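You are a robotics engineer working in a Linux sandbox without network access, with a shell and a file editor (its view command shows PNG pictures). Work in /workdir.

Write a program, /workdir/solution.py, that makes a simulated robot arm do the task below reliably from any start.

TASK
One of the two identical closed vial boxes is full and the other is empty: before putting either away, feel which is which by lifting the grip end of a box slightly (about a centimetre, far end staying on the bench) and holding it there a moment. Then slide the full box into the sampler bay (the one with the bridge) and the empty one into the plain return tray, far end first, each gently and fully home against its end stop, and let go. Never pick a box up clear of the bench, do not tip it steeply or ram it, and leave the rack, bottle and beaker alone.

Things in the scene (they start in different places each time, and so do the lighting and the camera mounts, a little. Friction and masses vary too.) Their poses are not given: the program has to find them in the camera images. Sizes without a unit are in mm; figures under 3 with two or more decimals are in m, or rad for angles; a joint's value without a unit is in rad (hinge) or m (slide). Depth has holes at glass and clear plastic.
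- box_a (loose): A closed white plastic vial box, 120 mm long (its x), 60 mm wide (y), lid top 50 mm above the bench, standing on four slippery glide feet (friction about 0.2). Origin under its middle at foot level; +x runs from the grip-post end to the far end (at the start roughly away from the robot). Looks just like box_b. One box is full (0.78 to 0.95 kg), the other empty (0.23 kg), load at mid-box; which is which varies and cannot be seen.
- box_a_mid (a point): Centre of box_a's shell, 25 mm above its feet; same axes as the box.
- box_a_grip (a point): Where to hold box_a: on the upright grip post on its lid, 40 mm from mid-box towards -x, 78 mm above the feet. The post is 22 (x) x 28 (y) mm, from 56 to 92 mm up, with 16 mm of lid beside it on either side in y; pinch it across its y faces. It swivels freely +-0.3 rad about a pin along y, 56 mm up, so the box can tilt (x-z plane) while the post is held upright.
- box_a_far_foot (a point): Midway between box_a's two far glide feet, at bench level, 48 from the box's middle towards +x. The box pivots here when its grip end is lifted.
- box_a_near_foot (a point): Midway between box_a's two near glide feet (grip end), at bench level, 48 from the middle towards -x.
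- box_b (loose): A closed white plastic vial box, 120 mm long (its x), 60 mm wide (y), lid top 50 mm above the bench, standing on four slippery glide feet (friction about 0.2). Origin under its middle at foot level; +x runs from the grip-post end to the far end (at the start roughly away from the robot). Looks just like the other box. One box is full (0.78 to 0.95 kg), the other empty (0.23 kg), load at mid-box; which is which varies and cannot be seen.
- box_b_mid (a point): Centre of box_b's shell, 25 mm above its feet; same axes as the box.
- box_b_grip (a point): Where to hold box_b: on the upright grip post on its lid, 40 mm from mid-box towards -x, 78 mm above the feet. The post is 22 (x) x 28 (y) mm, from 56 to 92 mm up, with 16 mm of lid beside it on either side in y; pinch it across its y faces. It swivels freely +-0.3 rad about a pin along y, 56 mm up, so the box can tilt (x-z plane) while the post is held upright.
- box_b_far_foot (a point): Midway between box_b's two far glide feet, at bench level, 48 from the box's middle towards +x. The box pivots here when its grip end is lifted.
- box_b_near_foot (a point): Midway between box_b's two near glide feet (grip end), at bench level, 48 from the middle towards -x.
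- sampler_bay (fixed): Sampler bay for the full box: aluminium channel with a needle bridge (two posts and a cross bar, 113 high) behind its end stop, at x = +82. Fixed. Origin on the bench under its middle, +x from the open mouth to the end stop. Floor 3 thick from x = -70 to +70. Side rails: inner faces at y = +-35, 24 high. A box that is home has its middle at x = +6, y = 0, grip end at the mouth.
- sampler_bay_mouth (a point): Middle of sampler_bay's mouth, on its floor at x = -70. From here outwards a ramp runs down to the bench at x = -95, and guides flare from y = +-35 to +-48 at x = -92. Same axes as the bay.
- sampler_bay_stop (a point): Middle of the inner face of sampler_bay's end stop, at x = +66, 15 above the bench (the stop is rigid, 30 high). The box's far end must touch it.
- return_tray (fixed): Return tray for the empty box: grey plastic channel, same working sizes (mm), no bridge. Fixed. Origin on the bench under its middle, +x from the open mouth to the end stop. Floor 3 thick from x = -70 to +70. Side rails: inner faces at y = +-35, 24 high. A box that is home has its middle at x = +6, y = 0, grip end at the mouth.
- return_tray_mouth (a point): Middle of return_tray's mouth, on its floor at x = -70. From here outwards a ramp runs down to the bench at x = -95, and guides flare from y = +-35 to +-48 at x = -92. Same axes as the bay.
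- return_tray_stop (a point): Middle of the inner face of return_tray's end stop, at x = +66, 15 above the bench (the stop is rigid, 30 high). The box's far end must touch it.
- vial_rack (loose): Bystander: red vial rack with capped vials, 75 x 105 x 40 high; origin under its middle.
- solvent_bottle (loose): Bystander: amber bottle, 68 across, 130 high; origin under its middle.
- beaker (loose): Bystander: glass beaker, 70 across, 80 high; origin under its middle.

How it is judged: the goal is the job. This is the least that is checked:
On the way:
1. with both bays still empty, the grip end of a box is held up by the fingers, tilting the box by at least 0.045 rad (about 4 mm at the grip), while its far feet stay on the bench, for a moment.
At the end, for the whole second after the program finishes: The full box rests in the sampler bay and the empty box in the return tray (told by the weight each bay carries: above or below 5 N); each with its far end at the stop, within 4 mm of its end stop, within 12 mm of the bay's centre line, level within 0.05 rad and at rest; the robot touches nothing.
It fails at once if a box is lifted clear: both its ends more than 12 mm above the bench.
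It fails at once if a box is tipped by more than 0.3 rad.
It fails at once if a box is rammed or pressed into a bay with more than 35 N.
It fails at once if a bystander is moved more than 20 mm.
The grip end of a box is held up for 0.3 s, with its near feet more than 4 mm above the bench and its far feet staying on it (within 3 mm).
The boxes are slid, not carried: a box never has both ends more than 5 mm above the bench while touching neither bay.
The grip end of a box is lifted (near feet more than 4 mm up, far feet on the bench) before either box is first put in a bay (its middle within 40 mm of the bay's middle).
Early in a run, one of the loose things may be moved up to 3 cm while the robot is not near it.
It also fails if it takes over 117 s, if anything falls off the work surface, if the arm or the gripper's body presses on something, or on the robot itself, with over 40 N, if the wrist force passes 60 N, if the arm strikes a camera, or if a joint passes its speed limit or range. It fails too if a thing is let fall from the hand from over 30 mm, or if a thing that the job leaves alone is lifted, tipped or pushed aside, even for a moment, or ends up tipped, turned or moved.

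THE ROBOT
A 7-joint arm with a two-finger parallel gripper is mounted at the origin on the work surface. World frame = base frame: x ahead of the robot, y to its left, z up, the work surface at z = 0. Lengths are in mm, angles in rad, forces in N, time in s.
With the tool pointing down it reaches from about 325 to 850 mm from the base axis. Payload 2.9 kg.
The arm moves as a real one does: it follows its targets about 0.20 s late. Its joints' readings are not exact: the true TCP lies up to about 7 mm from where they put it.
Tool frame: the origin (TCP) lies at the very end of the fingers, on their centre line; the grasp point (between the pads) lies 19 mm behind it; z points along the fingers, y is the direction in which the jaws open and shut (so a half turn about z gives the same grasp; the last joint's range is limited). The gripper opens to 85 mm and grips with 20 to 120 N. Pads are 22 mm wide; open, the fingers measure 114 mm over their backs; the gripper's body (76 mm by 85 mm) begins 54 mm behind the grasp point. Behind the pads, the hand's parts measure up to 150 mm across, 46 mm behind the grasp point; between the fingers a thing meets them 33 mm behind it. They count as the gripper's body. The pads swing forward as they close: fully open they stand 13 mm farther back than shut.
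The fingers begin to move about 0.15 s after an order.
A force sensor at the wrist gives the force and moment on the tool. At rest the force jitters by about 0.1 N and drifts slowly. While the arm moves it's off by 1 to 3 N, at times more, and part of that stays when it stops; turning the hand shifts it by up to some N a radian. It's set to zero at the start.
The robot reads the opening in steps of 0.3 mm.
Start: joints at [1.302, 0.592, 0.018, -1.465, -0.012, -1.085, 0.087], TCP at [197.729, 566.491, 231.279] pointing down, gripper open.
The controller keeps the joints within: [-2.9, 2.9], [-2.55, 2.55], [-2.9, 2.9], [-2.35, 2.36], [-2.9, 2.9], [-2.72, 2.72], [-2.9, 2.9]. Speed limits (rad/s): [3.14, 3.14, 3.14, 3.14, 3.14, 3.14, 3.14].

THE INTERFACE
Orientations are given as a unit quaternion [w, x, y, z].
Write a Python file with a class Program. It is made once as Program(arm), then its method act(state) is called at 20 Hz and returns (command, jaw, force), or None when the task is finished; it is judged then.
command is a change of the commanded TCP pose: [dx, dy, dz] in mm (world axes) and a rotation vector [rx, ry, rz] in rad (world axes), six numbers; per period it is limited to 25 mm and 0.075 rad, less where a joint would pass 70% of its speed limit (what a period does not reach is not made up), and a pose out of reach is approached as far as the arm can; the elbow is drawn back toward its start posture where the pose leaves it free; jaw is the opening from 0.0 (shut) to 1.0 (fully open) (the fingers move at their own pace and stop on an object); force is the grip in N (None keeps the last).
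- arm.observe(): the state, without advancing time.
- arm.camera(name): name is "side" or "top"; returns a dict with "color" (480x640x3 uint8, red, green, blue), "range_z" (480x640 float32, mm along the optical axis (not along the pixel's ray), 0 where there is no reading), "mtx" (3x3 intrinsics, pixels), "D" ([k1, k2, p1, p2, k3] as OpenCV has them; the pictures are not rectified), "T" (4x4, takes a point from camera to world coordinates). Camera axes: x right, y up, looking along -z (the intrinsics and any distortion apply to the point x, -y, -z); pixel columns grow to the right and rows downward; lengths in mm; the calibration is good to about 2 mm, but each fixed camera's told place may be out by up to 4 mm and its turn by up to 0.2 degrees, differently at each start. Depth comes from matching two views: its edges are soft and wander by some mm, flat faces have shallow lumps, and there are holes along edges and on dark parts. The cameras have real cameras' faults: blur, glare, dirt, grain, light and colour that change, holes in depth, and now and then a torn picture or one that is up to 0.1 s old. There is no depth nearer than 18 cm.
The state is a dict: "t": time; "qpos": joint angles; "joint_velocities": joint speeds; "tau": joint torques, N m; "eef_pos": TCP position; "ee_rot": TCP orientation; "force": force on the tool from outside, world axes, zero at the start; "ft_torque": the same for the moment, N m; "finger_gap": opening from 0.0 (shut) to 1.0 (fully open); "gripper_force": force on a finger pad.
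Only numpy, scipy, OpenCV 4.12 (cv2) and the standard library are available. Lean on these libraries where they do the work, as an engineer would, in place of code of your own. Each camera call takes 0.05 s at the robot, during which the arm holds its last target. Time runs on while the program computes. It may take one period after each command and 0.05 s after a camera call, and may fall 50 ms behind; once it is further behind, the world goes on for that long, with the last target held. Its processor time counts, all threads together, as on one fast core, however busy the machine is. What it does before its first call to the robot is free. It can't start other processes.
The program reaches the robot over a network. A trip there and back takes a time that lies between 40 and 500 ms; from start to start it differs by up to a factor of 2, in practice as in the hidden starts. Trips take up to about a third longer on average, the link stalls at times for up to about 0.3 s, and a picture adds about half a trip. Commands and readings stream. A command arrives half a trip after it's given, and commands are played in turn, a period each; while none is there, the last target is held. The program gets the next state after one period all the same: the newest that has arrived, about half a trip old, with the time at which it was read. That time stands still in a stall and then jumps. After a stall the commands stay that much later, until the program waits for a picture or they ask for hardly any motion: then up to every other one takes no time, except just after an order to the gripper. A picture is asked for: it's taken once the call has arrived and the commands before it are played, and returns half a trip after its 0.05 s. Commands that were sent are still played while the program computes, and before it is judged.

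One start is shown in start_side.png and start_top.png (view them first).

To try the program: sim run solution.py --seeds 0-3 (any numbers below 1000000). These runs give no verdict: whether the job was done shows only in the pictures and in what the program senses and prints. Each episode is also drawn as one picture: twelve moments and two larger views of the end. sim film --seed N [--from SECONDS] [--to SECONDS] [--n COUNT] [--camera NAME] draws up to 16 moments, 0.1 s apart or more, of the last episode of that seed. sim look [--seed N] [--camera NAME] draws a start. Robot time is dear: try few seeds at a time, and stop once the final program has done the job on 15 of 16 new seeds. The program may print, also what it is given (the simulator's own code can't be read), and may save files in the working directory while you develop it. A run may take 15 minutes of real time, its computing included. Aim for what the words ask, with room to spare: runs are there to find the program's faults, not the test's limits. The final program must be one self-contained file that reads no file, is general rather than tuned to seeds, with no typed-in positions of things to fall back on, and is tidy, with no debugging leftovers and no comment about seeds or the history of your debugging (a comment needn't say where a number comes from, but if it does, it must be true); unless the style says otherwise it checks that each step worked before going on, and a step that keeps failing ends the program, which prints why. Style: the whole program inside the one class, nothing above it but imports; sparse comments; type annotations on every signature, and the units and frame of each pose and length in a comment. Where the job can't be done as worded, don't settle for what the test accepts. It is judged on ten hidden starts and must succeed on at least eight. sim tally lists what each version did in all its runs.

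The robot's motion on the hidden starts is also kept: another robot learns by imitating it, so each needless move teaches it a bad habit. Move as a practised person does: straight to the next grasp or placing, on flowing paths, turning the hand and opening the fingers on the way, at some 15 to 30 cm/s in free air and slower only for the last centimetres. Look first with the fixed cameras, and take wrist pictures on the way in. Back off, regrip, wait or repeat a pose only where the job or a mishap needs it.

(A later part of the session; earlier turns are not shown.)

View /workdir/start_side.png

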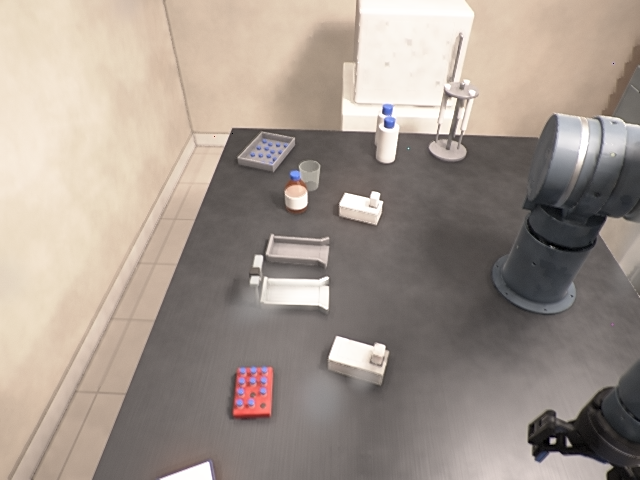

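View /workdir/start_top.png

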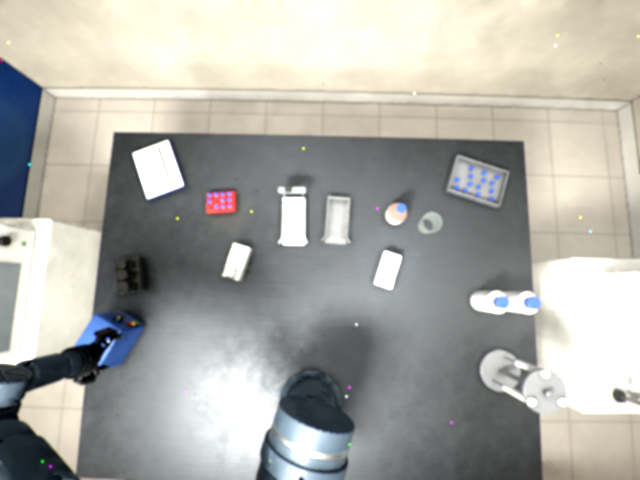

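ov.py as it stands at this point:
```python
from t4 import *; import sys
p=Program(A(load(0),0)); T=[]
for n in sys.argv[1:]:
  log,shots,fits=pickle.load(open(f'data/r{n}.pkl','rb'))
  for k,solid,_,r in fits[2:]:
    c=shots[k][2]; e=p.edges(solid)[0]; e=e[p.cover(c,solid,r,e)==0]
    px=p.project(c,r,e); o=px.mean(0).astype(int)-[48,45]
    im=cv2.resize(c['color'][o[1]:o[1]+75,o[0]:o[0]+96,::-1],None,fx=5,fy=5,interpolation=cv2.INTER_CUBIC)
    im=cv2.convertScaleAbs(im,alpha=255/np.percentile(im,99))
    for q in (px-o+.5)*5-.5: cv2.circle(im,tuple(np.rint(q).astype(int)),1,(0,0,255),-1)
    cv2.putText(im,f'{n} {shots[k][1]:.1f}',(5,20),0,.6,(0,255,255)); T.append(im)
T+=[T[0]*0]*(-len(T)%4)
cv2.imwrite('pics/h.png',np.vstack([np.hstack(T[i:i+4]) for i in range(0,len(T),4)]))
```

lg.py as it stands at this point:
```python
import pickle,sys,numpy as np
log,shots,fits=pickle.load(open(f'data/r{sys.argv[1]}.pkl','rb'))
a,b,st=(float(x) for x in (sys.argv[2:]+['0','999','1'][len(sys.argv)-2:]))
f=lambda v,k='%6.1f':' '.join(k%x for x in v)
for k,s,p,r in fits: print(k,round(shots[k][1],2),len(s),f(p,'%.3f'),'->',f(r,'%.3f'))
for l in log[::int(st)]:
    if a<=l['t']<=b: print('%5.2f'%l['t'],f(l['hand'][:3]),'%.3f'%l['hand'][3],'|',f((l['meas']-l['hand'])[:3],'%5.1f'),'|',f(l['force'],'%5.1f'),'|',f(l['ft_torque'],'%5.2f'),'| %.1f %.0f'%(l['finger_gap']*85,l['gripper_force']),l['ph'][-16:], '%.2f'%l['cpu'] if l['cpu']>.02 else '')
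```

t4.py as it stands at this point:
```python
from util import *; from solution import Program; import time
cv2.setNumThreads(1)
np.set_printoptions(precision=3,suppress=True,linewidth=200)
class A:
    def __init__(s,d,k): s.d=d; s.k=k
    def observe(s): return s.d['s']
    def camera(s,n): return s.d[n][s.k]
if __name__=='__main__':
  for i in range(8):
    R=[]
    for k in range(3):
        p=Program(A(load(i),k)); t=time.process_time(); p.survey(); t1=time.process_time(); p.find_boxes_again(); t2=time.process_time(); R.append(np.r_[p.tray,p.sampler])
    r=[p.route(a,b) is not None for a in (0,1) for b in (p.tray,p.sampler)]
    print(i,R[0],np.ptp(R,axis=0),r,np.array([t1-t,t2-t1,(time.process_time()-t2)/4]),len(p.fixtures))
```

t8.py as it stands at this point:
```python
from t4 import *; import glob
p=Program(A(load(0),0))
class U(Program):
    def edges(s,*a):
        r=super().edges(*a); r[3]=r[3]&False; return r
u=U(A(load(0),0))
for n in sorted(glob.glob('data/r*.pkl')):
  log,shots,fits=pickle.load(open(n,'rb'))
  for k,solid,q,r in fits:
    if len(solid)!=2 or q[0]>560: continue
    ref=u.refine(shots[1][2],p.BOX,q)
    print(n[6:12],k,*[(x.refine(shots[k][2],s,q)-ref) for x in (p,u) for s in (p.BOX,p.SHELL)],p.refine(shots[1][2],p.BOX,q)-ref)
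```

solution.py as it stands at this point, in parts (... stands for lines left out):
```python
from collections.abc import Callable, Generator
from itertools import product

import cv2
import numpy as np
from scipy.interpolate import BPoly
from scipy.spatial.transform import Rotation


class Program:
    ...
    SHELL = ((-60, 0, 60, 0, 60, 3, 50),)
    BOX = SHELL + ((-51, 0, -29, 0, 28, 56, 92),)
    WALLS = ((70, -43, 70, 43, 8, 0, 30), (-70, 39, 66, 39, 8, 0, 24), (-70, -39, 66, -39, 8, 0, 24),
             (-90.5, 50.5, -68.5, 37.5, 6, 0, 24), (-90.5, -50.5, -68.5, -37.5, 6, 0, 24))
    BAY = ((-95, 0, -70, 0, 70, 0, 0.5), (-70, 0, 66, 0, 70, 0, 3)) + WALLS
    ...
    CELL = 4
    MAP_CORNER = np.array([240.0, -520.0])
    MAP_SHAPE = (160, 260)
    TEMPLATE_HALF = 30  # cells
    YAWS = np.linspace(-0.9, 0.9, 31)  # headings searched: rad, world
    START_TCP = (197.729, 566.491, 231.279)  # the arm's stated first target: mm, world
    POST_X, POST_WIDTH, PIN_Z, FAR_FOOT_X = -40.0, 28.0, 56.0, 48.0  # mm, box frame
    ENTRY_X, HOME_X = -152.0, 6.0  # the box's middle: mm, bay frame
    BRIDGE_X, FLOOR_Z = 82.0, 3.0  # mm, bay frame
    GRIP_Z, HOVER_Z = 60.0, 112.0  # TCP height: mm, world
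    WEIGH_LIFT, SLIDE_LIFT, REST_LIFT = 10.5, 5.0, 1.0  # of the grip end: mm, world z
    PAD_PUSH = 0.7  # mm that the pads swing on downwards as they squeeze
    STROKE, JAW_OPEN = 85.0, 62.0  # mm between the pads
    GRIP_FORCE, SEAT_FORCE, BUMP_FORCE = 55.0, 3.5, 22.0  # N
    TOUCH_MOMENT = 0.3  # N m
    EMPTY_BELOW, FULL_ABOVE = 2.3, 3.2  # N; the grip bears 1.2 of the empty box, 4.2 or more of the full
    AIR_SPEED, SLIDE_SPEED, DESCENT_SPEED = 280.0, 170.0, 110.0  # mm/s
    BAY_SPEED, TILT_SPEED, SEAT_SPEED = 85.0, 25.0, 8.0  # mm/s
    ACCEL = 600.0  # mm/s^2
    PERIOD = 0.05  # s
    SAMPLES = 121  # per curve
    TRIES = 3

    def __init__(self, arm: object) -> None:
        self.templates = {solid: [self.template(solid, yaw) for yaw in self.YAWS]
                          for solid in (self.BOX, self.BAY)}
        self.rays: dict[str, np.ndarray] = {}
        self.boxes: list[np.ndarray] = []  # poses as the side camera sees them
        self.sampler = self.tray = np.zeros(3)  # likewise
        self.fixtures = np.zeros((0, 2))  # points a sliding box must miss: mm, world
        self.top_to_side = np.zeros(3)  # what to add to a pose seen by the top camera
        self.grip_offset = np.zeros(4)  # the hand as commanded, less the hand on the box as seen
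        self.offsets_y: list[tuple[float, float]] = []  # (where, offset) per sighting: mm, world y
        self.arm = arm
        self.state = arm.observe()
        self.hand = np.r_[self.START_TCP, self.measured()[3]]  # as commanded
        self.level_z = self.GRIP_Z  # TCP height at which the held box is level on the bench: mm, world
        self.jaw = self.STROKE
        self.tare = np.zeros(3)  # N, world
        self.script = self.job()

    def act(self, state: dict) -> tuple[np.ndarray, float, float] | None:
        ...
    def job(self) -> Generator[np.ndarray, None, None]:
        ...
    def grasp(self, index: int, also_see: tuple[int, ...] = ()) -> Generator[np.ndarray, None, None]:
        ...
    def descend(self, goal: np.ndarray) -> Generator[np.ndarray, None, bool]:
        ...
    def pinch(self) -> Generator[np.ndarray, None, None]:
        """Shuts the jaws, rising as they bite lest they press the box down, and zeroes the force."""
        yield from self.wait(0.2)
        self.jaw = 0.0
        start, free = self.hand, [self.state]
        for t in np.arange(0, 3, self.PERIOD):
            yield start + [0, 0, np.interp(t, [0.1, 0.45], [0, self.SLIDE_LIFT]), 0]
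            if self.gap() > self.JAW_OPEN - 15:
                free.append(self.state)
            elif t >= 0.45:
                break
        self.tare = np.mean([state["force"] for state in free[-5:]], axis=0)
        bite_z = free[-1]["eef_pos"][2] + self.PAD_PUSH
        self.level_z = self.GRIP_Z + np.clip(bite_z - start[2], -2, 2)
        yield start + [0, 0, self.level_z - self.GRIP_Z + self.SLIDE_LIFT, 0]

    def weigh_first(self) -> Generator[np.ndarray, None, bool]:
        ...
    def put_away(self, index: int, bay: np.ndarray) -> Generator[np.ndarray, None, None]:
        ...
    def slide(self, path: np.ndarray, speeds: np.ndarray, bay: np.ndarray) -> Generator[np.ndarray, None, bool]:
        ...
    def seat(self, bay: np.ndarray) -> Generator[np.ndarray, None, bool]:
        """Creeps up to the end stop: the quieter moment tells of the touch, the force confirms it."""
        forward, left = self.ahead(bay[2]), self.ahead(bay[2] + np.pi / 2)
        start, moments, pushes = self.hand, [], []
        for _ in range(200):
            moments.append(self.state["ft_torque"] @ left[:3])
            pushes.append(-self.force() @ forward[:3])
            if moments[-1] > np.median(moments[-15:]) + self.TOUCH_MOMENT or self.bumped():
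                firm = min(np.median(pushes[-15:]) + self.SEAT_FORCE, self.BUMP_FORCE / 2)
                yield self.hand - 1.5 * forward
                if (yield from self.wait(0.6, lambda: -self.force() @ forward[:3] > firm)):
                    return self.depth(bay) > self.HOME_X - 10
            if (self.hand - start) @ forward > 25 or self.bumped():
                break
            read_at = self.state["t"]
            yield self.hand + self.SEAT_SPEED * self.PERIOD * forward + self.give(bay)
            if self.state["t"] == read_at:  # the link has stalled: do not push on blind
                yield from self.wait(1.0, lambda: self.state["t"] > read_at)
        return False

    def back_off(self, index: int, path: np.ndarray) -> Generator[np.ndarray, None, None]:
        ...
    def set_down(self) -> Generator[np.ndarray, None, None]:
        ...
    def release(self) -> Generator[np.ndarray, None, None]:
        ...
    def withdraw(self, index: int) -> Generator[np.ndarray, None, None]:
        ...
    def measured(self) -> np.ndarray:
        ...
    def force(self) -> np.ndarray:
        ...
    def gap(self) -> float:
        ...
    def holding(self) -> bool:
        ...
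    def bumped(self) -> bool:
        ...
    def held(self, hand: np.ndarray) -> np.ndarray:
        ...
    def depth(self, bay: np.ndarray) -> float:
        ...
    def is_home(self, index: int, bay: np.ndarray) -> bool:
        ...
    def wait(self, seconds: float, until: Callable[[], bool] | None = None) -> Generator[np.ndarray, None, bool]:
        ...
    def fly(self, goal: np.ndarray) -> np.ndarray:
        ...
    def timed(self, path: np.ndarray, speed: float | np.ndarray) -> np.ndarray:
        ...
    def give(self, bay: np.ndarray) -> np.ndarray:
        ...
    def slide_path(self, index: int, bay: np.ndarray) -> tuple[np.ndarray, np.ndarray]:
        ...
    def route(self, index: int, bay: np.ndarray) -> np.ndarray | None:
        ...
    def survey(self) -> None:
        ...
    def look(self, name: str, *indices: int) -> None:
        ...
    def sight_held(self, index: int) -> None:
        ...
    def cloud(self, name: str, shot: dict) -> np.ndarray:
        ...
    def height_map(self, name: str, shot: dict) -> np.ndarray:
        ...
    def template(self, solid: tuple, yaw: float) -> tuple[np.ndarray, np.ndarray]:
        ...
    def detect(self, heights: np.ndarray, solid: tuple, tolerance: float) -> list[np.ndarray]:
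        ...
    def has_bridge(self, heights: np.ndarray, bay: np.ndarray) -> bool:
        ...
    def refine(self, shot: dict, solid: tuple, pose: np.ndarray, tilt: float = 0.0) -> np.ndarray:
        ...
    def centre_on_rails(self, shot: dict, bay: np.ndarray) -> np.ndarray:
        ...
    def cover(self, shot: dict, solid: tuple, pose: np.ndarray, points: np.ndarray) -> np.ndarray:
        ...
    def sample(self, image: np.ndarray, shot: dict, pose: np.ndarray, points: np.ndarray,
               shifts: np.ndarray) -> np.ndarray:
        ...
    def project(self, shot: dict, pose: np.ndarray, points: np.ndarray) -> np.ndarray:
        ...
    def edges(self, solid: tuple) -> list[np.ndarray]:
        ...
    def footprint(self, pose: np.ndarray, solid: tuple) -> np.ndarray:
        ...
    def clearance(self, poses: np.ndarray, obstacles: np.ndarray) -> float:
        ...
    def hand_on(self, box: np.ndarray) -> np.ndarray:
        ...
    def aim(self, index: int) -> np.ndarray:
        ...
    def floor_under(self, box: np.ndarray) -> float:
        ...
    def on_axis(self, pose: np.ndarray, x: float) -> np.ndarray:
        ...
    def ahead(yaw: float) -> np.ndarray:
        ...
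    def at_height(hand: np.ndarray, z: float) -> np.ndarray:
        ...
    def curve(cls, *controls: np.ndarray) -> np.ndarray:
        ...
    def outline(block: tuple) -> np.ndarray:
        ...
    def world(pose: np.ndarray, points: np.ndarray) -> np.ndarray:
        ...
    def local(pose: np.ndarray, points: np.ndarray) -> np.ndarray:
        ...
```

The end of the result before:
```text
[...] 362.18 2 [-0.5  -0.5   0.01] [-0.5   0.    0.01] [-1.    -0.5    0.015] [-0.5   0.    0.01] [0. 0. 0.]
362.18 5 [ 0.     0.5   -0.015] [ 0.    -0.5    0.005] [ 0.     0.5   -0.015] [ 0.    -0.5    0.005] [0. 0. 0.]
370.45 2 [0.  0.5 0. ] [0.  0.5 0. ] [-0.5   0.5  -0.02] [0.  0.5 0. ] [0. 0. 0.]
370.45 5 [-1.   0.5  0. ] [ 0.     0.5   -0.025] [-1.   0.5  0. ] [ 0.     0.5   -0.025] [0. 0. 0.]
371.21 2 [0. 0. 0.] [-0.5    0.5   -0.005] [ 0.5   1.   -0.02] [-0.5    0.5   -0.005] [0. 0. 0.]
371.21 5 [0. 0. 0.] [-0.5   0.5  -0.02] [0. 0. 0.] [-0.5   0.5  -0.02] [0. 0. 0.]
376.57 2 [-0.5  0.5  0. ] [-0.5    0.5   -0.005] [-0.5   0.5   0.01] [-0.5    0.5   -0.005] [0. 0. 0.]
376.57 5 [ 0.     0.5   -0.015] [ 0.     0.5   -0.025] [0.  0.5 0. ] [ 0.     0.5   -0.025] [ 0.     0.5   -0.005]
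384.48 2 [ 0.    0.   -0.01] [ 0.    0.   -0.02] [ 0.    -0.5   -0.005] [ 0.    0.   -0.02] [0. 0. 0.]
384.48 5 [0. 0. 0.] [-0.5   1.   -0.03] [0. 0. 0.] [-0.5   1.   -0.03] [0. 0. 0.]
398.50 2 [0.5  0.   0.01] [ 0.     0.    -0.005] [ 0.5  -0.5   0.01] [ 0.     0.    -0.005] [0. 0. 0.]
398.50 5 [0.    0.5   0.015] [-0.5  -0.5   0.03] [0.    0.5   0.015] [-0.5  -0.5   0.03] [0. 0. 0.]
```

```bash
cd /workdir; cat solution.py tail.txt > dev.py && sim run dev.py --seeds 6 | tee o.txt | grep -v drawn; grep -q "are home" o.txt && sim run dev.py --seeds 7-11 | grep -v drawn
```

```text
seed 6: ran (28.01 s, 0.64 s of it while the program computed)
  peaks (forces smoothed over 0.04 s; joint_speed as a share of its limit): {'wrist_N': 14.31, 'joint_speed': 0.15}
  printed:
    3.0 look side 0 (array([472.   , 240.   ,  -0.105]), array([-1.321,  1.247, -0.045]))
    5.9 look top 1 (array([ 485.321, -241.247,   -0.12 ]), array([ 0.  , -4.  , -0.06]))
    Load at the grip: 1.18 N
    14.5 put tray off [ 0.01  1.64 -0.01] gap 27.4>27.4 Mx -0.05 slideFz med -0.9 slide max [2.1 1.9 0.4] seat max [11.2  2.8  3.3] depth 10.1 creep 2.1 
    16.3 look side 1 (array([ 484.   , -237.   ,   -0.135]), array([-1.321,  4.247, -0.015]))
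    16.3 look side 0 [('tray', array([ 6.9, -4.5]))]
    25.4 put sampler off [-0.99  0.14  0.  ] gap 27.1>27.1 Mx -0.06 slideFz med -3.8 slide max [3.3 3.3 4.4] seat max [13.8  1.4  4.2] depth 4.6 creep 1.3 
    26.0 look side 1 [('sampler', array([ 6.4, -5.1]))]
    Both boxes are home.
    log 398.50
1 run
seed 7: ran (30.24 s, 0.66 s of it while the program computed)
  peaks (forces smoothed over 0.04 s; joint_speed as a share of its limit): {'wrist_N': 17.67, 'joint_speed': 0.2}
  printed:
    3.3 look side 0 (array([475.   , 282.5  ,  -0.195]), array([-1.76 , -0.   , -0.135]))
    6.6 look top 1 (array([ 468.76, -221.5 ,    0.18]), array([ 0.  ,  0.  , -0.06]))
    Load at the grip: 1.23 N
    15.9 put tray off [-1.53  3.78 -0.04] gap 27.7>27.7 Mx -0.06 slideFz med -1.2 slide max [3.1 1.9 0.8] seat max [14.5  2.2  4.3] depth 9.3 creep 2.1 
    17.7 look side 1 (array([ 468.5 , -219.  ,    0.16]), array([-0.26,  2.5 , -0.02]))
    17.7 look side 0 [('tray', array([ 6.9, -5.7]))]
    27.4 put sampler off [-1.29  0.86  0.02] gap 27.1>27.1 Mx -0.00 slideFz med -3.7 slide max [ 3.   4.  -1.7] seat max [15.7  1.5  8.8] depth 5.8 creep 1.5 
    28.1 look side 1 [('sampler', array([ 7.3, -2.3]))]
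    Both boxes are home.
    log 358.84
seed 8: ran (29.04 s, 0.61 s of it while the program computed)
  peaks (forces smoothed over 0.04 s; joint_speed as a share of its limit): {'wrist_N': 15.3, 'joint_speed': 0.17}
  printed:
    3.0 look side 0 (array([463.  , 284.5 ,   0.14]), array([ 4.009,  1.   , -0.04 ]))
    6.0 look top 1 (array([ 474.991, -264.5  ,   -0.06 ]), array([-4.,  0.,  0.]))
    Load at the grip: 1.31 N
    14.9 put tray off [-2.    6.84 -0.06] gap 27.7>27.7 Mx -0.03 slideFz med -1.0 slide max [2.1 2.1 0.9] seat max [13.   3.4  4.1] depth 9.2 creep 2.0 
    16.7 look side 1 (array([ 479.  , -265.  ,   -0.11]), array([ 4.009, -0.5  , -0.05 ]))
    16.7 look side 0 [('tray', array([ 5.7, -6.3]))]
    26.3 put sampler off [-1.88  9.03 -0.03] gap 27.1>27.1 Mx -0.02 slideFz med -4.4 slide max [ 3.7  3.6 -2.4] seat max [15.1  1.7  4.7] depth 4.5 creep 1.4 
    26.9 look side 1 [('sampler', array([ 9.3, -4.4]))]
    Both boxes are home.
    log 392.50
seed 9: ran (27.82 s, 0.69 s of it while the program computed)
  peaks (forces smoothed over 0.04 s; joint_speed as a share of its limit): {'wrist_N': 15.01, 'joint_speed': 0.18}
  printed:
    3.1 look side 0 (array([483.  , 239.  ,   0.15]), array([-0.05 , -3.254, -0.03 ]))
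    5.8 look top 1 (array([ 479.05 , -213.746,    0.24 ]), array([ 0.  , -4.  , -0.06]))
    Load at the grip: 1.50 N
    14.3 put tray off [-0.9  -2.75  0.02] gap 27.1>27.1 Mx -1.57 slideFz med -1.3 slide max [2.8 9.1 0.9] seat max [9.5 8.2 2.6] depth 9.0 creep 1.9 
    16.1 look side 1 (array([ 481.   , -206.   ,    0.255]), array([1.95 , 7.746, 0.015]))
    16.1 look side 0 [('tray', array([ 5. , -7.7]))]
    25.1 put sampler off [  2.57 -10.1    0.06] gap 27.4>27.4 Mx 0.05 slideFz med -3.8 slide max [ 3.6  3.3 -1.7] seat max [13.5  2.6  6.5] depth 5.2 creep 1.4 
    25.8 look side 1 [('sampler', array([ 7.2, -4.2]))]
    Both boxes are home.
    log 369.60
seed 10: ran (27.97 s, 0.6 s of it while the program computed)
  peaks (forces smoothed over 0.04 s; joint_speed as a share of its limit): {'wrist_N': 12.14, 'joint_speed': 0.22}
  printed:
    3.0 look side 0 (array([482.  , 231.5 ,  -0.23]), array([ 3.641, -2.754, -0.05 ]))
    6.0 look top 1 (array([ 466.359, -273.746,    0.18 ]), array([0., 0., 0.]))
    Load at the grip: 1.20 N
    14.7 put tray off [-1.98  0.92 -0.04] gap 27.1>27.1 Mx -0.05 slideFz med -1.2 slide max [2.1 2.7 0.8] seat max [11.   0.9  2.7] depth 10.9 creep 2.1 
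    16.6 look side 1 (array([ 470. , -272. ,    0.2]), array([3.641, 1.746, 0.02 ]))
    16.6 look side 0 [('tray', array([ 5.7, -3.7]))]
    25.4 put sampler off [-0.09 -8.35  0.07] gap 27.1>27.1 Mx 0.05 slideFz med -3.8 slide max [ 2.4  4.4 -1.6] seat max [11.1  2.3  5. ] depth 4.0 creep 1.1 
    26.1 look side 1 [('sampler', array([ 6.4, -2.6]))]
    Both boxes are home.
    log 397.15
seed 11: ran (29.05 s, 0.64 s of it while the program computed)
  peaks (forces smoothed over 0.04 s; joint_speed as a share of its limit): {'wrist_N': 13.44, 'joint_speed': 0.17}
  printed:
    3.1 look side 0 (array([461.  , 248.5 ,  -0.31]), array([ 1.45 ,  0.735, -0.13 ]))
    6.4 look top 1 (array([ 459.55 , -224.235,   -0.3  ]), array([0., 0., 0.]))
    Load at the grip: 4.75 N
    15.3 put sampler off [-0.81  5.25 -0.04] gap 27.7>27.7 Mx -0.14 slideFz med -3.9 slide max [ 3.7  3.2 -2. ] seat max [10.8  0.8  0.3] depth 9.8 creep 2.0 
    17.2 look side 1 (array([ 461.5 , -217.5 ,   -0.23]), array([1.95 , 6.735, 0.07 ]))
    17.2 look side 0 [('sampler', array([ 4.7, -2. ]))]
    26.3 put tray off [-1.46  5.39 -0.02] gap 27.1>27.1 Mx 0.01 slideFz med -1.3 slide max [2.6 2.7 0.4] seat max [12.9  1.4  5.8] depth 3.2 creep 1.1 
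    27.0 look side 1 [('tray', array([ 5.5, -4.5]))]
    Both boxes are home.
    log 368.55
5 run
```

```bash
cd /workdir; python3 ov.py 369.60 397.15 392.50; python3 lg.py 358.84 26.3 27.6; python3 lg.py 397.15 17.9 19.3; python3 lg.py 369.60 4.8 7.6 2
```

View /workdir/pics/h.png

```text
1 1.03 7 680.000 -116.000 0.000 -> 682.500 -114.000 0.035
1 1.03 7 656.000 124.000 0.000 -> 663.000 127.000 0.045
2 3.82 2 476.000 280.000 -0.420 -> 475.000 282.500 -0.195
3 6.21 1 475.000 282.500 -0.195 -> 473.500 281.000 -0.150
5 18.33 2 692.000 -112.000 0.000 -> 689.500 -117.500 0.035
5 18.33 2 468.000 -224.000 0.060 -> 468.500 -219.000 0.160
6 20.59 1 468.500 -219.000 0.160 -> 467.500 -217.000 0.140
7 28.71 2 668.000 128.000 0.000 -> 670.500 123.000 0.025
26.33  629.8  126.4   65.2 0.065 |  -4.8  -0.2   0.0 |  -1.3  -0.2  -3.7 |  0.01  0.19  0.01 | 27.1 55 t_away/seat/seat 
26.36  630.2  126.4   65.2 0.065 |  -5.0  -0.2  -0.0 |  -1.0  -0.3  -3.7 |  0.01  0.19  0.00 | 27.1 55 t_away/seat/seat 
26.41  630.6  126.4   65.2 0.065 |  -5.0  -0.2  -0.0 |  -1.3  -0.2  -3.7 |  0.01  0.19  0.01 | 27.1 55 t_away/seat/seat 
26.48  631.0  126.5   65.2 0.065 |  -4.8  -0.2  -0.0 |  -0.8  -0.4  -4.0 |  0.00  0.18 -0.00 | 27.1 55 t_away/seat/seat 
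26.53  631.4  126.5   65.2 0.065 |  -4.8  -0.2  -0.0 |  -0.9  -0.7  -4.2 |  0.00  0.18 -0.00 | 27.1 55 t_away/seat/seat 
26.57  631.8  126.5   65.2 0.065 |  -4.9  -0.2  -0.0 |  -0.8  -0.4  -4.2 |  0.00  0.18  0.00 | 27.1 55 t_away/seat/seat 
26.57  631.8  126.5   65.2 0.065 |  -4.9  -0.2  -0.0 |  -0.8  -0.4  -4.2 |  0.00  0.18  0.00 | 27.1 55 y/seat/seat/wait 
26.60  632.2  126.5   65.2 0.065 |  -5.0  -0.3  -0.0 |  -0.9  -0.5  -3.5 |  0.01  0.19  0.00 | 27.1 55 t_away/seat/seat 
26.65  632.6  126.5   65.2 0.065 |  -5.1  -0.2  -0.0 |  -1.6  -0.0  -3.4 |  0.13  0.36 -0.02 | 27.1 55 t_away/seat/seat 
26.77  631.1  126.5   65.2 0.065 |  -3.6  -0.1  -0.3 |  -4.6   0.1  -2.2 |  0.15  0.97 -0.05 | 27.1 55 t_away/seat/seat 
26.84  631.1  126.5   65.2 0.065 |  -3.6  -0.1  -0.3 |  -6.8   0.5  -0.7 |  0.19  1.45 -0.05 | 27.1 55 y/seat/seat/wait 
26.89  631.1  126.5   65.2 0.065 |  -3.6  -0.1  -0.4 |  -7.9   0.4   0.6 |  0.21  1.73 -0.06 | 27.1 55 way/release/wait 
26.92  631.1  126.5   65.2 0.065 |  -3.6  -0.1  -0.4 |  -8.5   0.4   0.7 |  0.23  1.84 -0.05 | 27.1 55 way/release/wait 
26.96  631.1  126.5   65.2 0.065 |  -3.5  -0.1  -0.4 |  -9.4   0.3   1.6 |  0.25  2.03 -0.05 | 27.1 55 way/release/wait 
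27.01  631.1  126.5   65.2 0.065 |  -3.5  -0.1  -0.4 | -10.4   0.5   2.7 |  0.27  2.28 -0.06 | 27.1 55 way/release/wait 
27.09  631.1  126.5   65.2 0.065 |  -3.5  -0.1  -0.5 | -12.2   0.6   4.6 |  0.33  2.68 -0.07 | 27.1 56 way/release/wait 
27.14  631.1  126.5   65.2 0.065 |  -3.4  -0.1  -0.5 | -13.1   0.7   5.5 |  0.35  2.86 -0.07 | 27.1 56 way/release/wait 
27.15  631.1  126.5   65.2 0.065 |  -3.4  -0.0  -0.5 | -13.1   0.6   5.5 |  0.35  2.89 -0.06 | 27.1 56 way/release/wait 
27.19  631.1  126.5   65.2 0.065 |  -3.4  -0.1  -0.5 | -14.0   0.8   5.8 |  0.36  3.04 -0.07 | 27.1 56 way/release/wait 
27.24  631.1  126.5   65.2 0.065 |  -3.4  -0.1  -0.5 | -14.5   1.1   7.2 |  0.39  3.19 -0.08 | 27.1 56 way/release/wait 
27.32  631.1  126.5   65.2 0.065 |  -3.4  -0.0  -0.5 | -15.2   0.8   8.2 |  0.33  3.33 -0.08 | 27.1 56 way/release/wait 
27.38  631.1  126.5   65.2 0.065 |  -3.4  -0.0  -0.5 | -15.8   0.8   8.6 |  0.34  3.44 -0.08 | 27.1 56 way/release/wait 
27.43  631.1  126.5   65.9 0.065 |   0.1   0.3  -0.8 |   0.8   0.6  -0.1 |  0.03 -0.05  0.00 | 33.1 0 withdraw 
27.48  631.1  126.5   67.9 0.065 |  -0.4  -0.9  -2.5 |  -2.1  -1.4   0.4 | -0.12  0.11 -0.00 | 40.3 0 withdraw 
27.52  631.1  126.5   71.3 0.065 |   0.1  -0.7  -6.0 |   0.7   0.3   0.1 | -0.01 -0.06  0.01 | 46.6 0 withdraw 
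27.57  631.1  126.5   76.1 0.065 |  -0.4  -0.5 -11.2 |  -0.9  -0.5  -0.8 | -0.03  0.05 -0.01 | 54.0 0 withdraw 
1 0.63 7 680.000 -116.000 -0.060 -> 674.500 -106.000 -0.045
1 0.63 7 680.000 84.000 -0.060 -> 674.500 91.000 -0.065
2 3.38 2 484.000 232.000 -0.420 -> 482.000 231.500 -0.230
3 5.54 1 482.000 231.500 -0.230 -> 481.500 232.500 -0.195
5 17.0 2 684.000 -104.000 0.000 -> 680.000 -110.500 -0.015
5 17.0 2 468.000 -268.000 0.120 -> 470.000 -272.000 0.200
6 18.93 1 470.000 -272.000 0.200 -> 468.500 -265.500 0.130
7 26.5 2 680.000 96.000 0.000 -> 680.500 84.000 -0.085
17.93  428.8 -279.0   60.0 0.200 |   0.4  -2.6  23.1 |   1.1  -0.5   0.1 | -0.03 -0.02  0.00 | 62.0 0 grasp/pinch/wait 
18.00  428.8 -279.0   60.0 0.200 |  -0.1  -1.5  16.1 |   0.8   0.2   0.1 | -0.01  0.01  0.01 | 62.0 0 grasp/pinch/wait 
18.05  428.8 -279.0   60.0 0.200 |  -0.3  -0.9  11.3 |   0.8   0.0  -0.0 | -0.01  0.01  0.00 | 62.0 0 grasp/pinch 
18.08  428.8 -279.0   60.0 0.200 |  -0.4  -0.5   8.4 |   0.1  -0.0  -0.4 | -0.00 -0.00  0.00 | 62.0 0 grasp/pinch 
18.13  428.8 -279.0   60.0 0.200 |  -0.6  -0.2   4.8 |   0.7  -0.1  -0.2 | -0.01  0.01  0.01 | 62.0 0 grasp/pinch 
18.21  428.8 -279.0   60.7 0.200 |  -0.7   0.1   0.8 |   0.9  -0.5  -0.7 | -0.01  0.01 -0.00 | 62.0 0 grasp/pinch 
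18.25  428.8 -279.0   61.4 0.200 |  -0.5   0.2  -0.7 |  -0.1   0.0  -0.1 | -0.01  0.00  0.01 | 62.0 0 grasp/pinch 
18.30  428.8 -279.0   62.1 0.200 |  -0.4   0.1  -1.8 |   0.2  -0.0  -0.3 | -0.02  0.01  0.00 | 62.0 0 grasp/pinch 
18.35  428.8 -279.0   62.9 0.200 |  -0.3   0.1  -2.4 |   0.2   0.2  -0.2 | -0.03  0.01  0.01 | 62.0 0 grasp/pinch 
18.37  428.8 -279.0   63.6 0.200 |  -0.3   0.1  -3.1 |   0.2   0.2   0.1 | -0.02  0.01  0.01 | 62.0 0 grasp/pinch 
18.42  428.8 -279.0   64.3 0.200 |  -0.3   0.1  -3.7 |   0.2   0.1  -0.0 | -0.02  0.00  0.01 | 61.4 0 grasp/pinch 
18.52  428.8 -279.0   65.0 0.200 |  -0.6   0.3  -4.3 |   0.1   0.0  -0.2 | -0.01  0.01  0.01 | 47.7 0 grasp/pinch 
18.56  428.8 -279.0   66.4 0.200 |  -0.6   0.1  -5.6 |  -0.3  -2.6   1.5 | -0.57 -0.01 -0.03 | 41.4 1 grasp/pinch 
18.58  428.8 -279.0   66.4 0.200 |  -0.5  -0.2  -5.3 |   0.3  -2.0   1.0 | -0.50 -0.05 -0.02 | 37.7 1 grasp/wait 0.06
18.98  428.8 -278.3   66.4 0.200 |  -1.7   0.4  -4.7 |   0.8  -0.4  -5.0 | -0.19 -0.14 -0.04 | 27.1 54 y/put_away/slide 
19.02  428.8 -276.1   66.4 0.199 |  -2.3  -1.4  -4.5 |  -0.0   0.5  -4.9 | -0.08 -0.01 -0.01 | 27.1 54 y/put_away/slide 
19.06  428.9 -272.4   66.4 0.197 |  -2.3  -5.1  -4.3 |   0.0   0.7  -4.3 | -0.05  0.01  0.00 | 27.1 54 y/put_away/slide 
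19.12  429.0 -267.2   66.4 0.194 |  -2.3 -10.3  -4.0 |   0.0   0.6  -4.5 |  0.02  0.02  0.04 | 27.1 54 y/put_away/slide 
19.17  429.1 -260.6   66.4 0.191 |  -2.3 -17.0  -4.0 |  -0.1   0.7  -4.8 |  0.06  0.01  0.06 | 27.1 54 y/put_away/slide 
19.21  429.2 -252.6   66.4 0.187 |  -2.4 -25.1  -3.9 |   0.0   0.6  -4.7 |  0.08 -0.00  0.06 | 27.1 54 y/put_away/slide 
19.28  429.4 -244.2   66.4 0.182 |  -2.4 -33.5  -3.4 |  -0.0   0.7  -4.9 |  0.04 -0.04  0.05 | 27.1 54 y/put_away/slide 
1 0.72 7 676.000 -108.000 0.120 -> 670.500 -99.000 0.120
1 0.72 7 676.000 96.000 0.000 -> 671.500 101.000 -0.040
2 3.46 2 484.000 236.000 0.000 -> 483.000 239.000 0.150
3 5.39 1 483.000 239.000 0.150 -> 482.000 240.500 0.125
5 16.49 2 480.000 -212.000 0.180 -> 481.000 -206.000 0.255
5 16.49 2 676.000 -108.000 0.060 -> 676.500 -107.000 0.130
6 18.61 1 481.000 -206.000 0.255 -> 478.000 -201.000 0.195
7 26.28 2 676.000 104.000 0.000 -> 678.500 96.000 -0.035
 4.88  443.4  233.0   64.3 0.150 |  -1.1   0.7  -5.0 |  -0.5  -0.1  -0.0 | -0.00  0.02  0.01 | 58.6 0 irst/grasp/pinch 
 4.99  443.4  233.0   64.8 0.150 |  -1.0   0.0  -6.0 |  -0.3  -0.5  -0.2 | -0.01 -0.00  0.00 | 42.6 0 irst/grasp/pinch 
 5.44  443.8  233.1   65.3 0.150 |   1.4   0.6  -1.4 |  -0.0  -0.3  -1.8 | -0.03 -0.02  0.00 | 27.1 55 weigh_first 
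 5.58  444.9  233.2   67.1 0.150 |   0.5   0.7  -2.4 |  -0.1  -0.5  -1.7 | -0.03 -0.02  0.00 | 27.1 55 weigh_first 
 5.65  446.1  233.4   68.9 0.150 |  -1.3   0.2  -4.3 |  -0.5  -0.4  -1.6 |  0.01 -0.04  0.01 | 27.1 55 weigh_first 
 5.75  447.0  233.6   70.3 0.150 |  -3.0  -0.2  -5.7 |  -0.4  -0.5  -1.2 | -0.01  0.04  0.01 | 27.1 55 weigh_first 
 6.22  447.0  233.6   70.3 0.150 |  -3.6  -2.4  -1.5 |  -0.2  -0.1  -1.4 |  0.02 -0.02  0.01 | 27.1 55 weigh_first/wait 
 6.33  447.0  233.6   70.3 0.150 |  -3.2  -2.1  -1.1 |  -0.9  -0.5  -1.5 | -0.03  0.06  0.00 | 27.1 55 weigh_first/wait 
 6.40  447.0  233.6   70.3 0.150 |  -1.8  -1.2  -0.6 |  -0.7  -0.3  -1.8 | -0.02  0.01  0.01 | 27.1 55 weigh_first 
 6.53  447.0  233.6   70.3 0.150 |  -0.8  -0.5  -0.3 |  -0.2  -0.4  -1.6 | -0.04  0.01  0.01 | 27.1 55 weigh_first 
 6.65  447.0  233.6   70.3 0.150 |  -0.8  -0.1  -0.4 |  -0.9   0.2  -1.5 |  0.01  0.05  0.00 | 27.1 55 weigh_first 
 6.71  447.0  233.6   70.3 0.150 |  -0.6  -0.2  -0.5 |  -0.2  -0.2  -1.5 |  0.02  0.02  0.02 | 27.1 55 weigh_first 
 6.83  446.7  233.5   69.8 0.150 |   0.1  -0.2   0.2 |  -0.2  -0.4  -1.4 | -0.05  0.02 -0.00 | 27.1 55 weigh_first 
 6.92  445.5  233.3   68.0 0.150 |   2.0   0.4   2.7 |  -0.2  -0.6  -1.5 | -0.04 -0.02  0.00 | 27.1 55 weigh_first 
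 7.04  444.3  233.2   66.2 0.150 |   3.5   1.0   4.9 |  -0.6  -0.6  -1.6 | -0.04  0.01 -0.01 | 27.1 55 weigh_first 
 7.14  443.4  233.0   64.8 0.150 |   4.6   1.4   6.3 |  -0.5  -0.6  -1.5 | -0.04  0.03  0.01 | 27.1 55 weigh_first 
 7.25  443.3  230.1   64.8 0.150 |   4.9   4.7   6.2 |  -0.5  -0.9  -1.8 | -0.06  0.00 -0.00 | 27.1 55 y/put_away/slide 
 7.33  443.1  221.3   64.8 0.150 |   4.4  13.6   5.7 |   0.8  -0.7  -1.3 |  0.06 -0.11  0.02 | 27.1 55 y/put_away/slide 
 7.44  442.7  206.6   64.8 0.150 |   2.4  27.2   3.9 |  -0.7  -0.6  -1.5 | -0.01  0.03  0.01 | 27.1 55 y/put_away/slide 
 7.53  442.3  189.8   64.8 0.149 |   2.3  44.0   2.9 |  -0.7  -0.5  -1.7 | -0.01  0.04  0.00 | 27.1 55 y/put_away/slide
```

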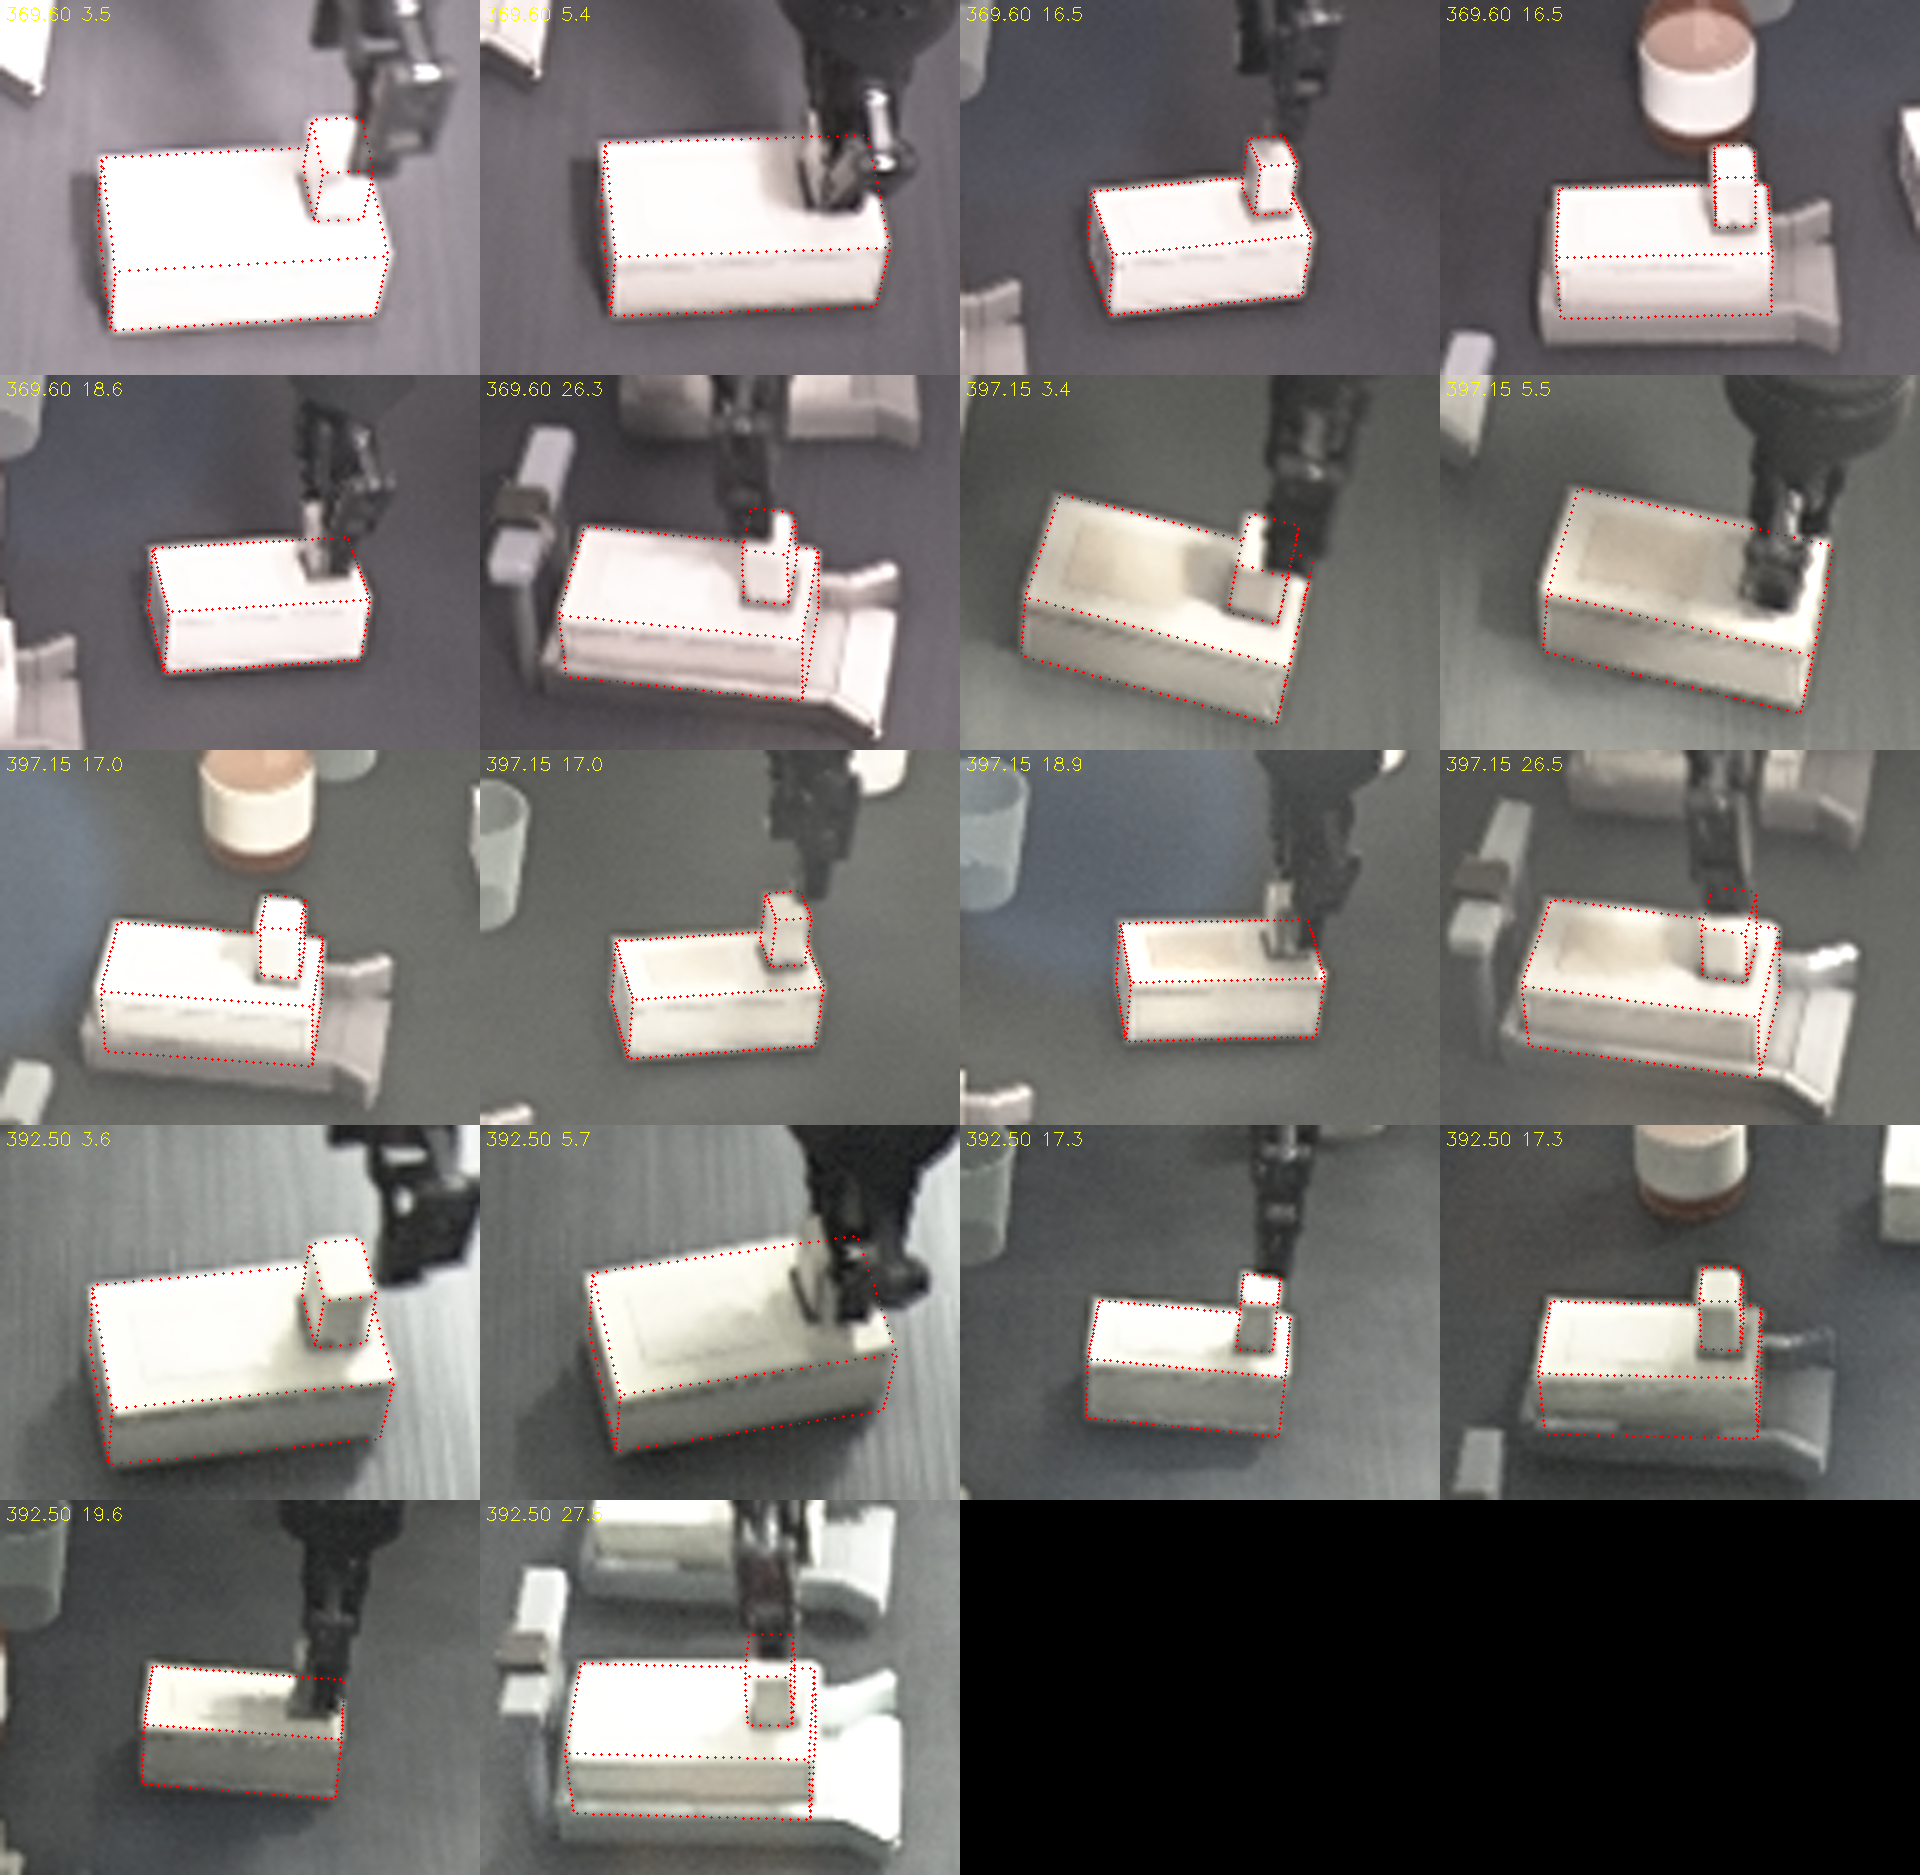

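```bash
cd /workdir; python3 - <<'E'
s=open('solution.py').read()
def rep(a,b):
    global s
    assert s.count(a)==1,a
    s=s.replace(a,b)
rep("85.0, 62.0","85.0, 70.0")
rep("[0.1, 0.45]","[0.15, 0.5]"); rep("t >= 0.45","t >= 0.5"); rep("self.JAW_OPEN - 15","self.JAW_OPEN - 20")
rep('''                yield self.hand - 1.5 * forward
''','''                lead = (self.hand - self.measured()) @ forward
                yield self.hand - max(lead - 1.5, 0) * forward  # leaves 1.5 mm of preload
''')
rep("from itertools import product\n","from itertools import product\nfrom typing import Any\n"); rep("arm: object","arm: Any")
open('solution.py','w').write(s)
E
cat > t9.py <<'E'
from t4 import *; import glob
p=Program(A(load(0),0))
def errs(h,solid):
    out=[]
    for t in np.arange(.02,.45,.02):
        n=len(p.detect(h,solid,t)); out+=[round(float(t),2)]*(n-len(out))
        if n==2: break
    return out
for n in sorted(glob.glob('data/r*.pkl')):
  log,shots,fits=pickle.load(open(n,'rb')); p.rays={}
  H=[p.height_map(a,c) for a,t,c in shots]
  d=cv2.erode(np.uint8((abs(H[0]-H[5])>25)),np.ones((3,3))); k,_,st,ce=cv2.connectedComponentsWithStats(d)
  print(n[6:12],'bays',errs(H[0],p.BAY),[(shots[k][0],errs(H[k],p.BOX)) for k in (2,4,5,-1)],[(p.MAP_CORNER+4*c).round() for c in ce[1:]])
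E
python3 t9.py
cat > inj.txt <<'E'
Logged = Program
class Program(Logged):
    nr = ns = 0
    def route(s, i, bay):
        s.nr += 1
        return None if s.nr == 1 else super().route(i, bay)
    def seat(s, bay):
        s.ns += 1; s.dd = 0
        if s.ns in (1, 3):
            yield from s.wait(.6); return s.ns == 3
        return (yield from super().seat(bay))
    def survey(s):
        super().survey(); s.boxes[0] = s.boxes[0] + [-20, 22, .1]; s.boxes[1] = s.boxes[1] + [20, -22, .1]
E
cat solution.py tail.txt inj.txt > dev.py; sim run dev.py --seeds 12
```

```text
358.84 bays [0.14, 0.2] [('side', [0.18, 0.28]), ('top', [0.02, 0.26]), ('side', [0.06, 0.06]), ('side', [0.18, 0.34])] [array([1032., -334.]), array([1032., -271.]), array([1061., -301.]), array([ 636., -124.]), array([ 670., -108.]), array([651., -93.]), array([670., -86.]), array([636., -80.]), array([644., -44.]), array([666., -28.]), array([644., -24.])]
361.54 bays [0.18, 0.2] [('side', [0.08, 0.16]), ('top', [0.02, 0.3]), ('side', [0.08, 0.1]), ('side', [0.12, 0.24])] [array([1042., -291.]), array([ 660., -164.]), array([ 696., -136.]), array([682., -82.]), array([700., -86.]), array([672., -56.]), array([695., -55.])]
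362.18 bays [0.12, 0.18] [('side', [0.16, 0.18]), ('top', [0.04, 0.24]), ('side', [0.1, 0.12]), ('side', [0.18, 0.26])] [array([1004., -270.]), array([1032., -292.]), array([ 686., -133.]), array([669., -97.]), array([ 692., -102.]), array([700., -80.]), array([683., -52.]), array([688., -40.])]
368.55 bays [0.16, 0.22] [('side', [0.06, 0.16]), ('top', [0.04, 0.24]), ('side', [0.06, 0.08]), ('side', [0.14, 0.32])] [array([1007., -302.]), array([1036., -320.]), array([ 696., -115.]), array([ 704., -144.]), array([693., -81.]), array([711., -41.])]
369.60 bays [0.16, 0.16] [('side', [0.06, 0.1]), ('top', [0.04, 0.3]), ('side', [0.08, 0.1]), ('side', [0.18, 0.34])] [array([ 990., -273.]), array([ 654., -125.]), array([ 672., -104.]), array([660., -96.]), array([676., -94.]), array([664., -86.]), array([684., -56.])]
370.45 bays [0.14, 0.18] [('side', [0.16, 0.32]), ('top', [0.02, 0.26]), ('side', [0.06, 0.12]), ('side', [0.1, 0.14])] [array([1029., -283.]), array([ 866., -119.]), array([865., -46.]), array([880., -66.])]
371.21 bays [0.14, 0.24] [('side', [0.08, 0.14]), ('top', [0.04, 0.3]), ('side', [0.06, 0.12]), ('side', [0.14, 0.34])] [array([ 987., -292.]), array([1014., -308.]), array([ 560., -258.]), array([ 664., -144.]), array([ 686., -132.]), array([ 659., -121.]), array([ 676., -110.]), array([677., -89.])]
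376.57 bays [0.14, 0.16] [('side', [0.04, 0.16]), ('top', [0.02, 0.24]), ('side', [0.06, 0.12]), ('side', [0.08, 0.14])] [array([ 986., -340.]), array([ 988., -277.]), array([ 976., -232.]), array([ 893., -150.]), array([884., -97.]), array([ 908., -128.]), array([877., -55.])]
384.48 bays [0.14, 0.14] [('side', [0.08, 0.1]), ('top', [0.04, 0.26]), ('side', [0.06, 0.08]), ('side', [0.1, 0.1])] [array([ 979., -298.]), array([ 544., -336.]), array([ 996., -324.]), array([1006., -320.]), array([860., -98.]), array([848., -47.]), array([874., -45.]), array([871., -26.])]
392.50 bays [0.16, 0.16] [('side', [0.04, 0.08]), ('top', [0.04, 0.22]), ('side', [0.06, 0.08]), ('side', [0.16, 0.26])] [array([1033., -335.]), array([1060., -316.]), array([1050., -272.]), array([1024., -268.]), array([ 683., -133.]), array([697., -99.]), array([666., -86.]), array([684., -86.]), array([671., -61.]), array([700., -58.]), array([680., -56.]), array([680., -40.])]
397.15 bays [0.12, 0.22] [('side', [0.1, 0.16]), ('top', [0.04, 0.22]), ('side', [0.06, 0.06]), ('side', [0.18, 0.34])] [array([ 508., -334.]), array([ 980., -277.]), array([1002., -244.]), array([ 668., -111.]), array([504., -88.]), array([668., -84.]), array([684., -86.]), array([656., -72.]), array([648., -59.]), array([680., -60.]), array([676., -30.])]
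398.50 bays [0.14, 0.18] [('side', [0.06, 0.14]), ('top', [0.04, 0.22]), ('side', [0.06, 0.08]), ('side', [0.18, 0.32])] [array([ 992., -288.]), array([ 552., -238.]), array([ 692., -150.]), array([ 688., -126.]), array([696., -92.]), array([684., -79.]), array([693., -62.]), array([664., -60.]), array([684., -48.])]
seed 12: ran (48.66 s, 0.89 s of it while the program computed)
  peaks (forces smoothed over 0.04 s; joint_speed as a share of its limit): {'wrist_N': 9.41, 'joint_speed': 0.22}
  printed:
    2.7 look side 0 (array([463.5  , 287.   ,  -0.175]), array([ 20.291, -21.751,  -0.095]))
    5.7 look top 1 (array([ 467.209, -273.249,   -0.24 ]), array([-20.  ,  18.  ,  -0.16]))
    Load at the grip: 1.37 N
    10.9 look side 1 (array([ 469.  , -270.5 ,   -0.22]), array([1.791, 2.749, 0.02 ]))
    24.6 put sampler off [-0.5   4.14 -0.02] gap 27.1>27.1 Mx -0.02 slideFz med -4.2 slide max [ 6.   4.5 -1.6] seat max [ 9.   1.2 13.5] depth 4.2 creep 1.7 BACK
    27.0 look side 0 (array([462.5  , 286.   ,  -0.135]), array([-2.244,  1.429,  0.02 ]))
    27.0 look side 1 [('sampler', array([ 6.3, -4.7]))]
    34.6 put tray off [0.26 3.6  0.02] gap 27.1>27.1 Mx -0.03 slideFz med -1.3 slide max [2.4 2.5 1.1] seat max [ 0.4  0.8 -0.8] depth 0.0 creep 0.6 
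    35.2 look side 0 [('tray', array([ 0.4, -1. ]))]
    36.2 look side 0 [('tray', array([ 0.3, -2. ]))]
    46.0 put tray off [-0.32  5.69 -0.02] gap 27.1>27.1 Mx -0.01 slideFz med -1.2 slide max [1.  0.7 2.2] seat max [8.8 1.4 2.5] depth 6.9 creep 1.4 
    46.7 look side 0 [('tray', array([ 6.2, -2.7]))]
    Both boxes are home.
    log 381.14
seed 12 drawn, picture: /workdir/pics/film_32_12.png
1 run
```

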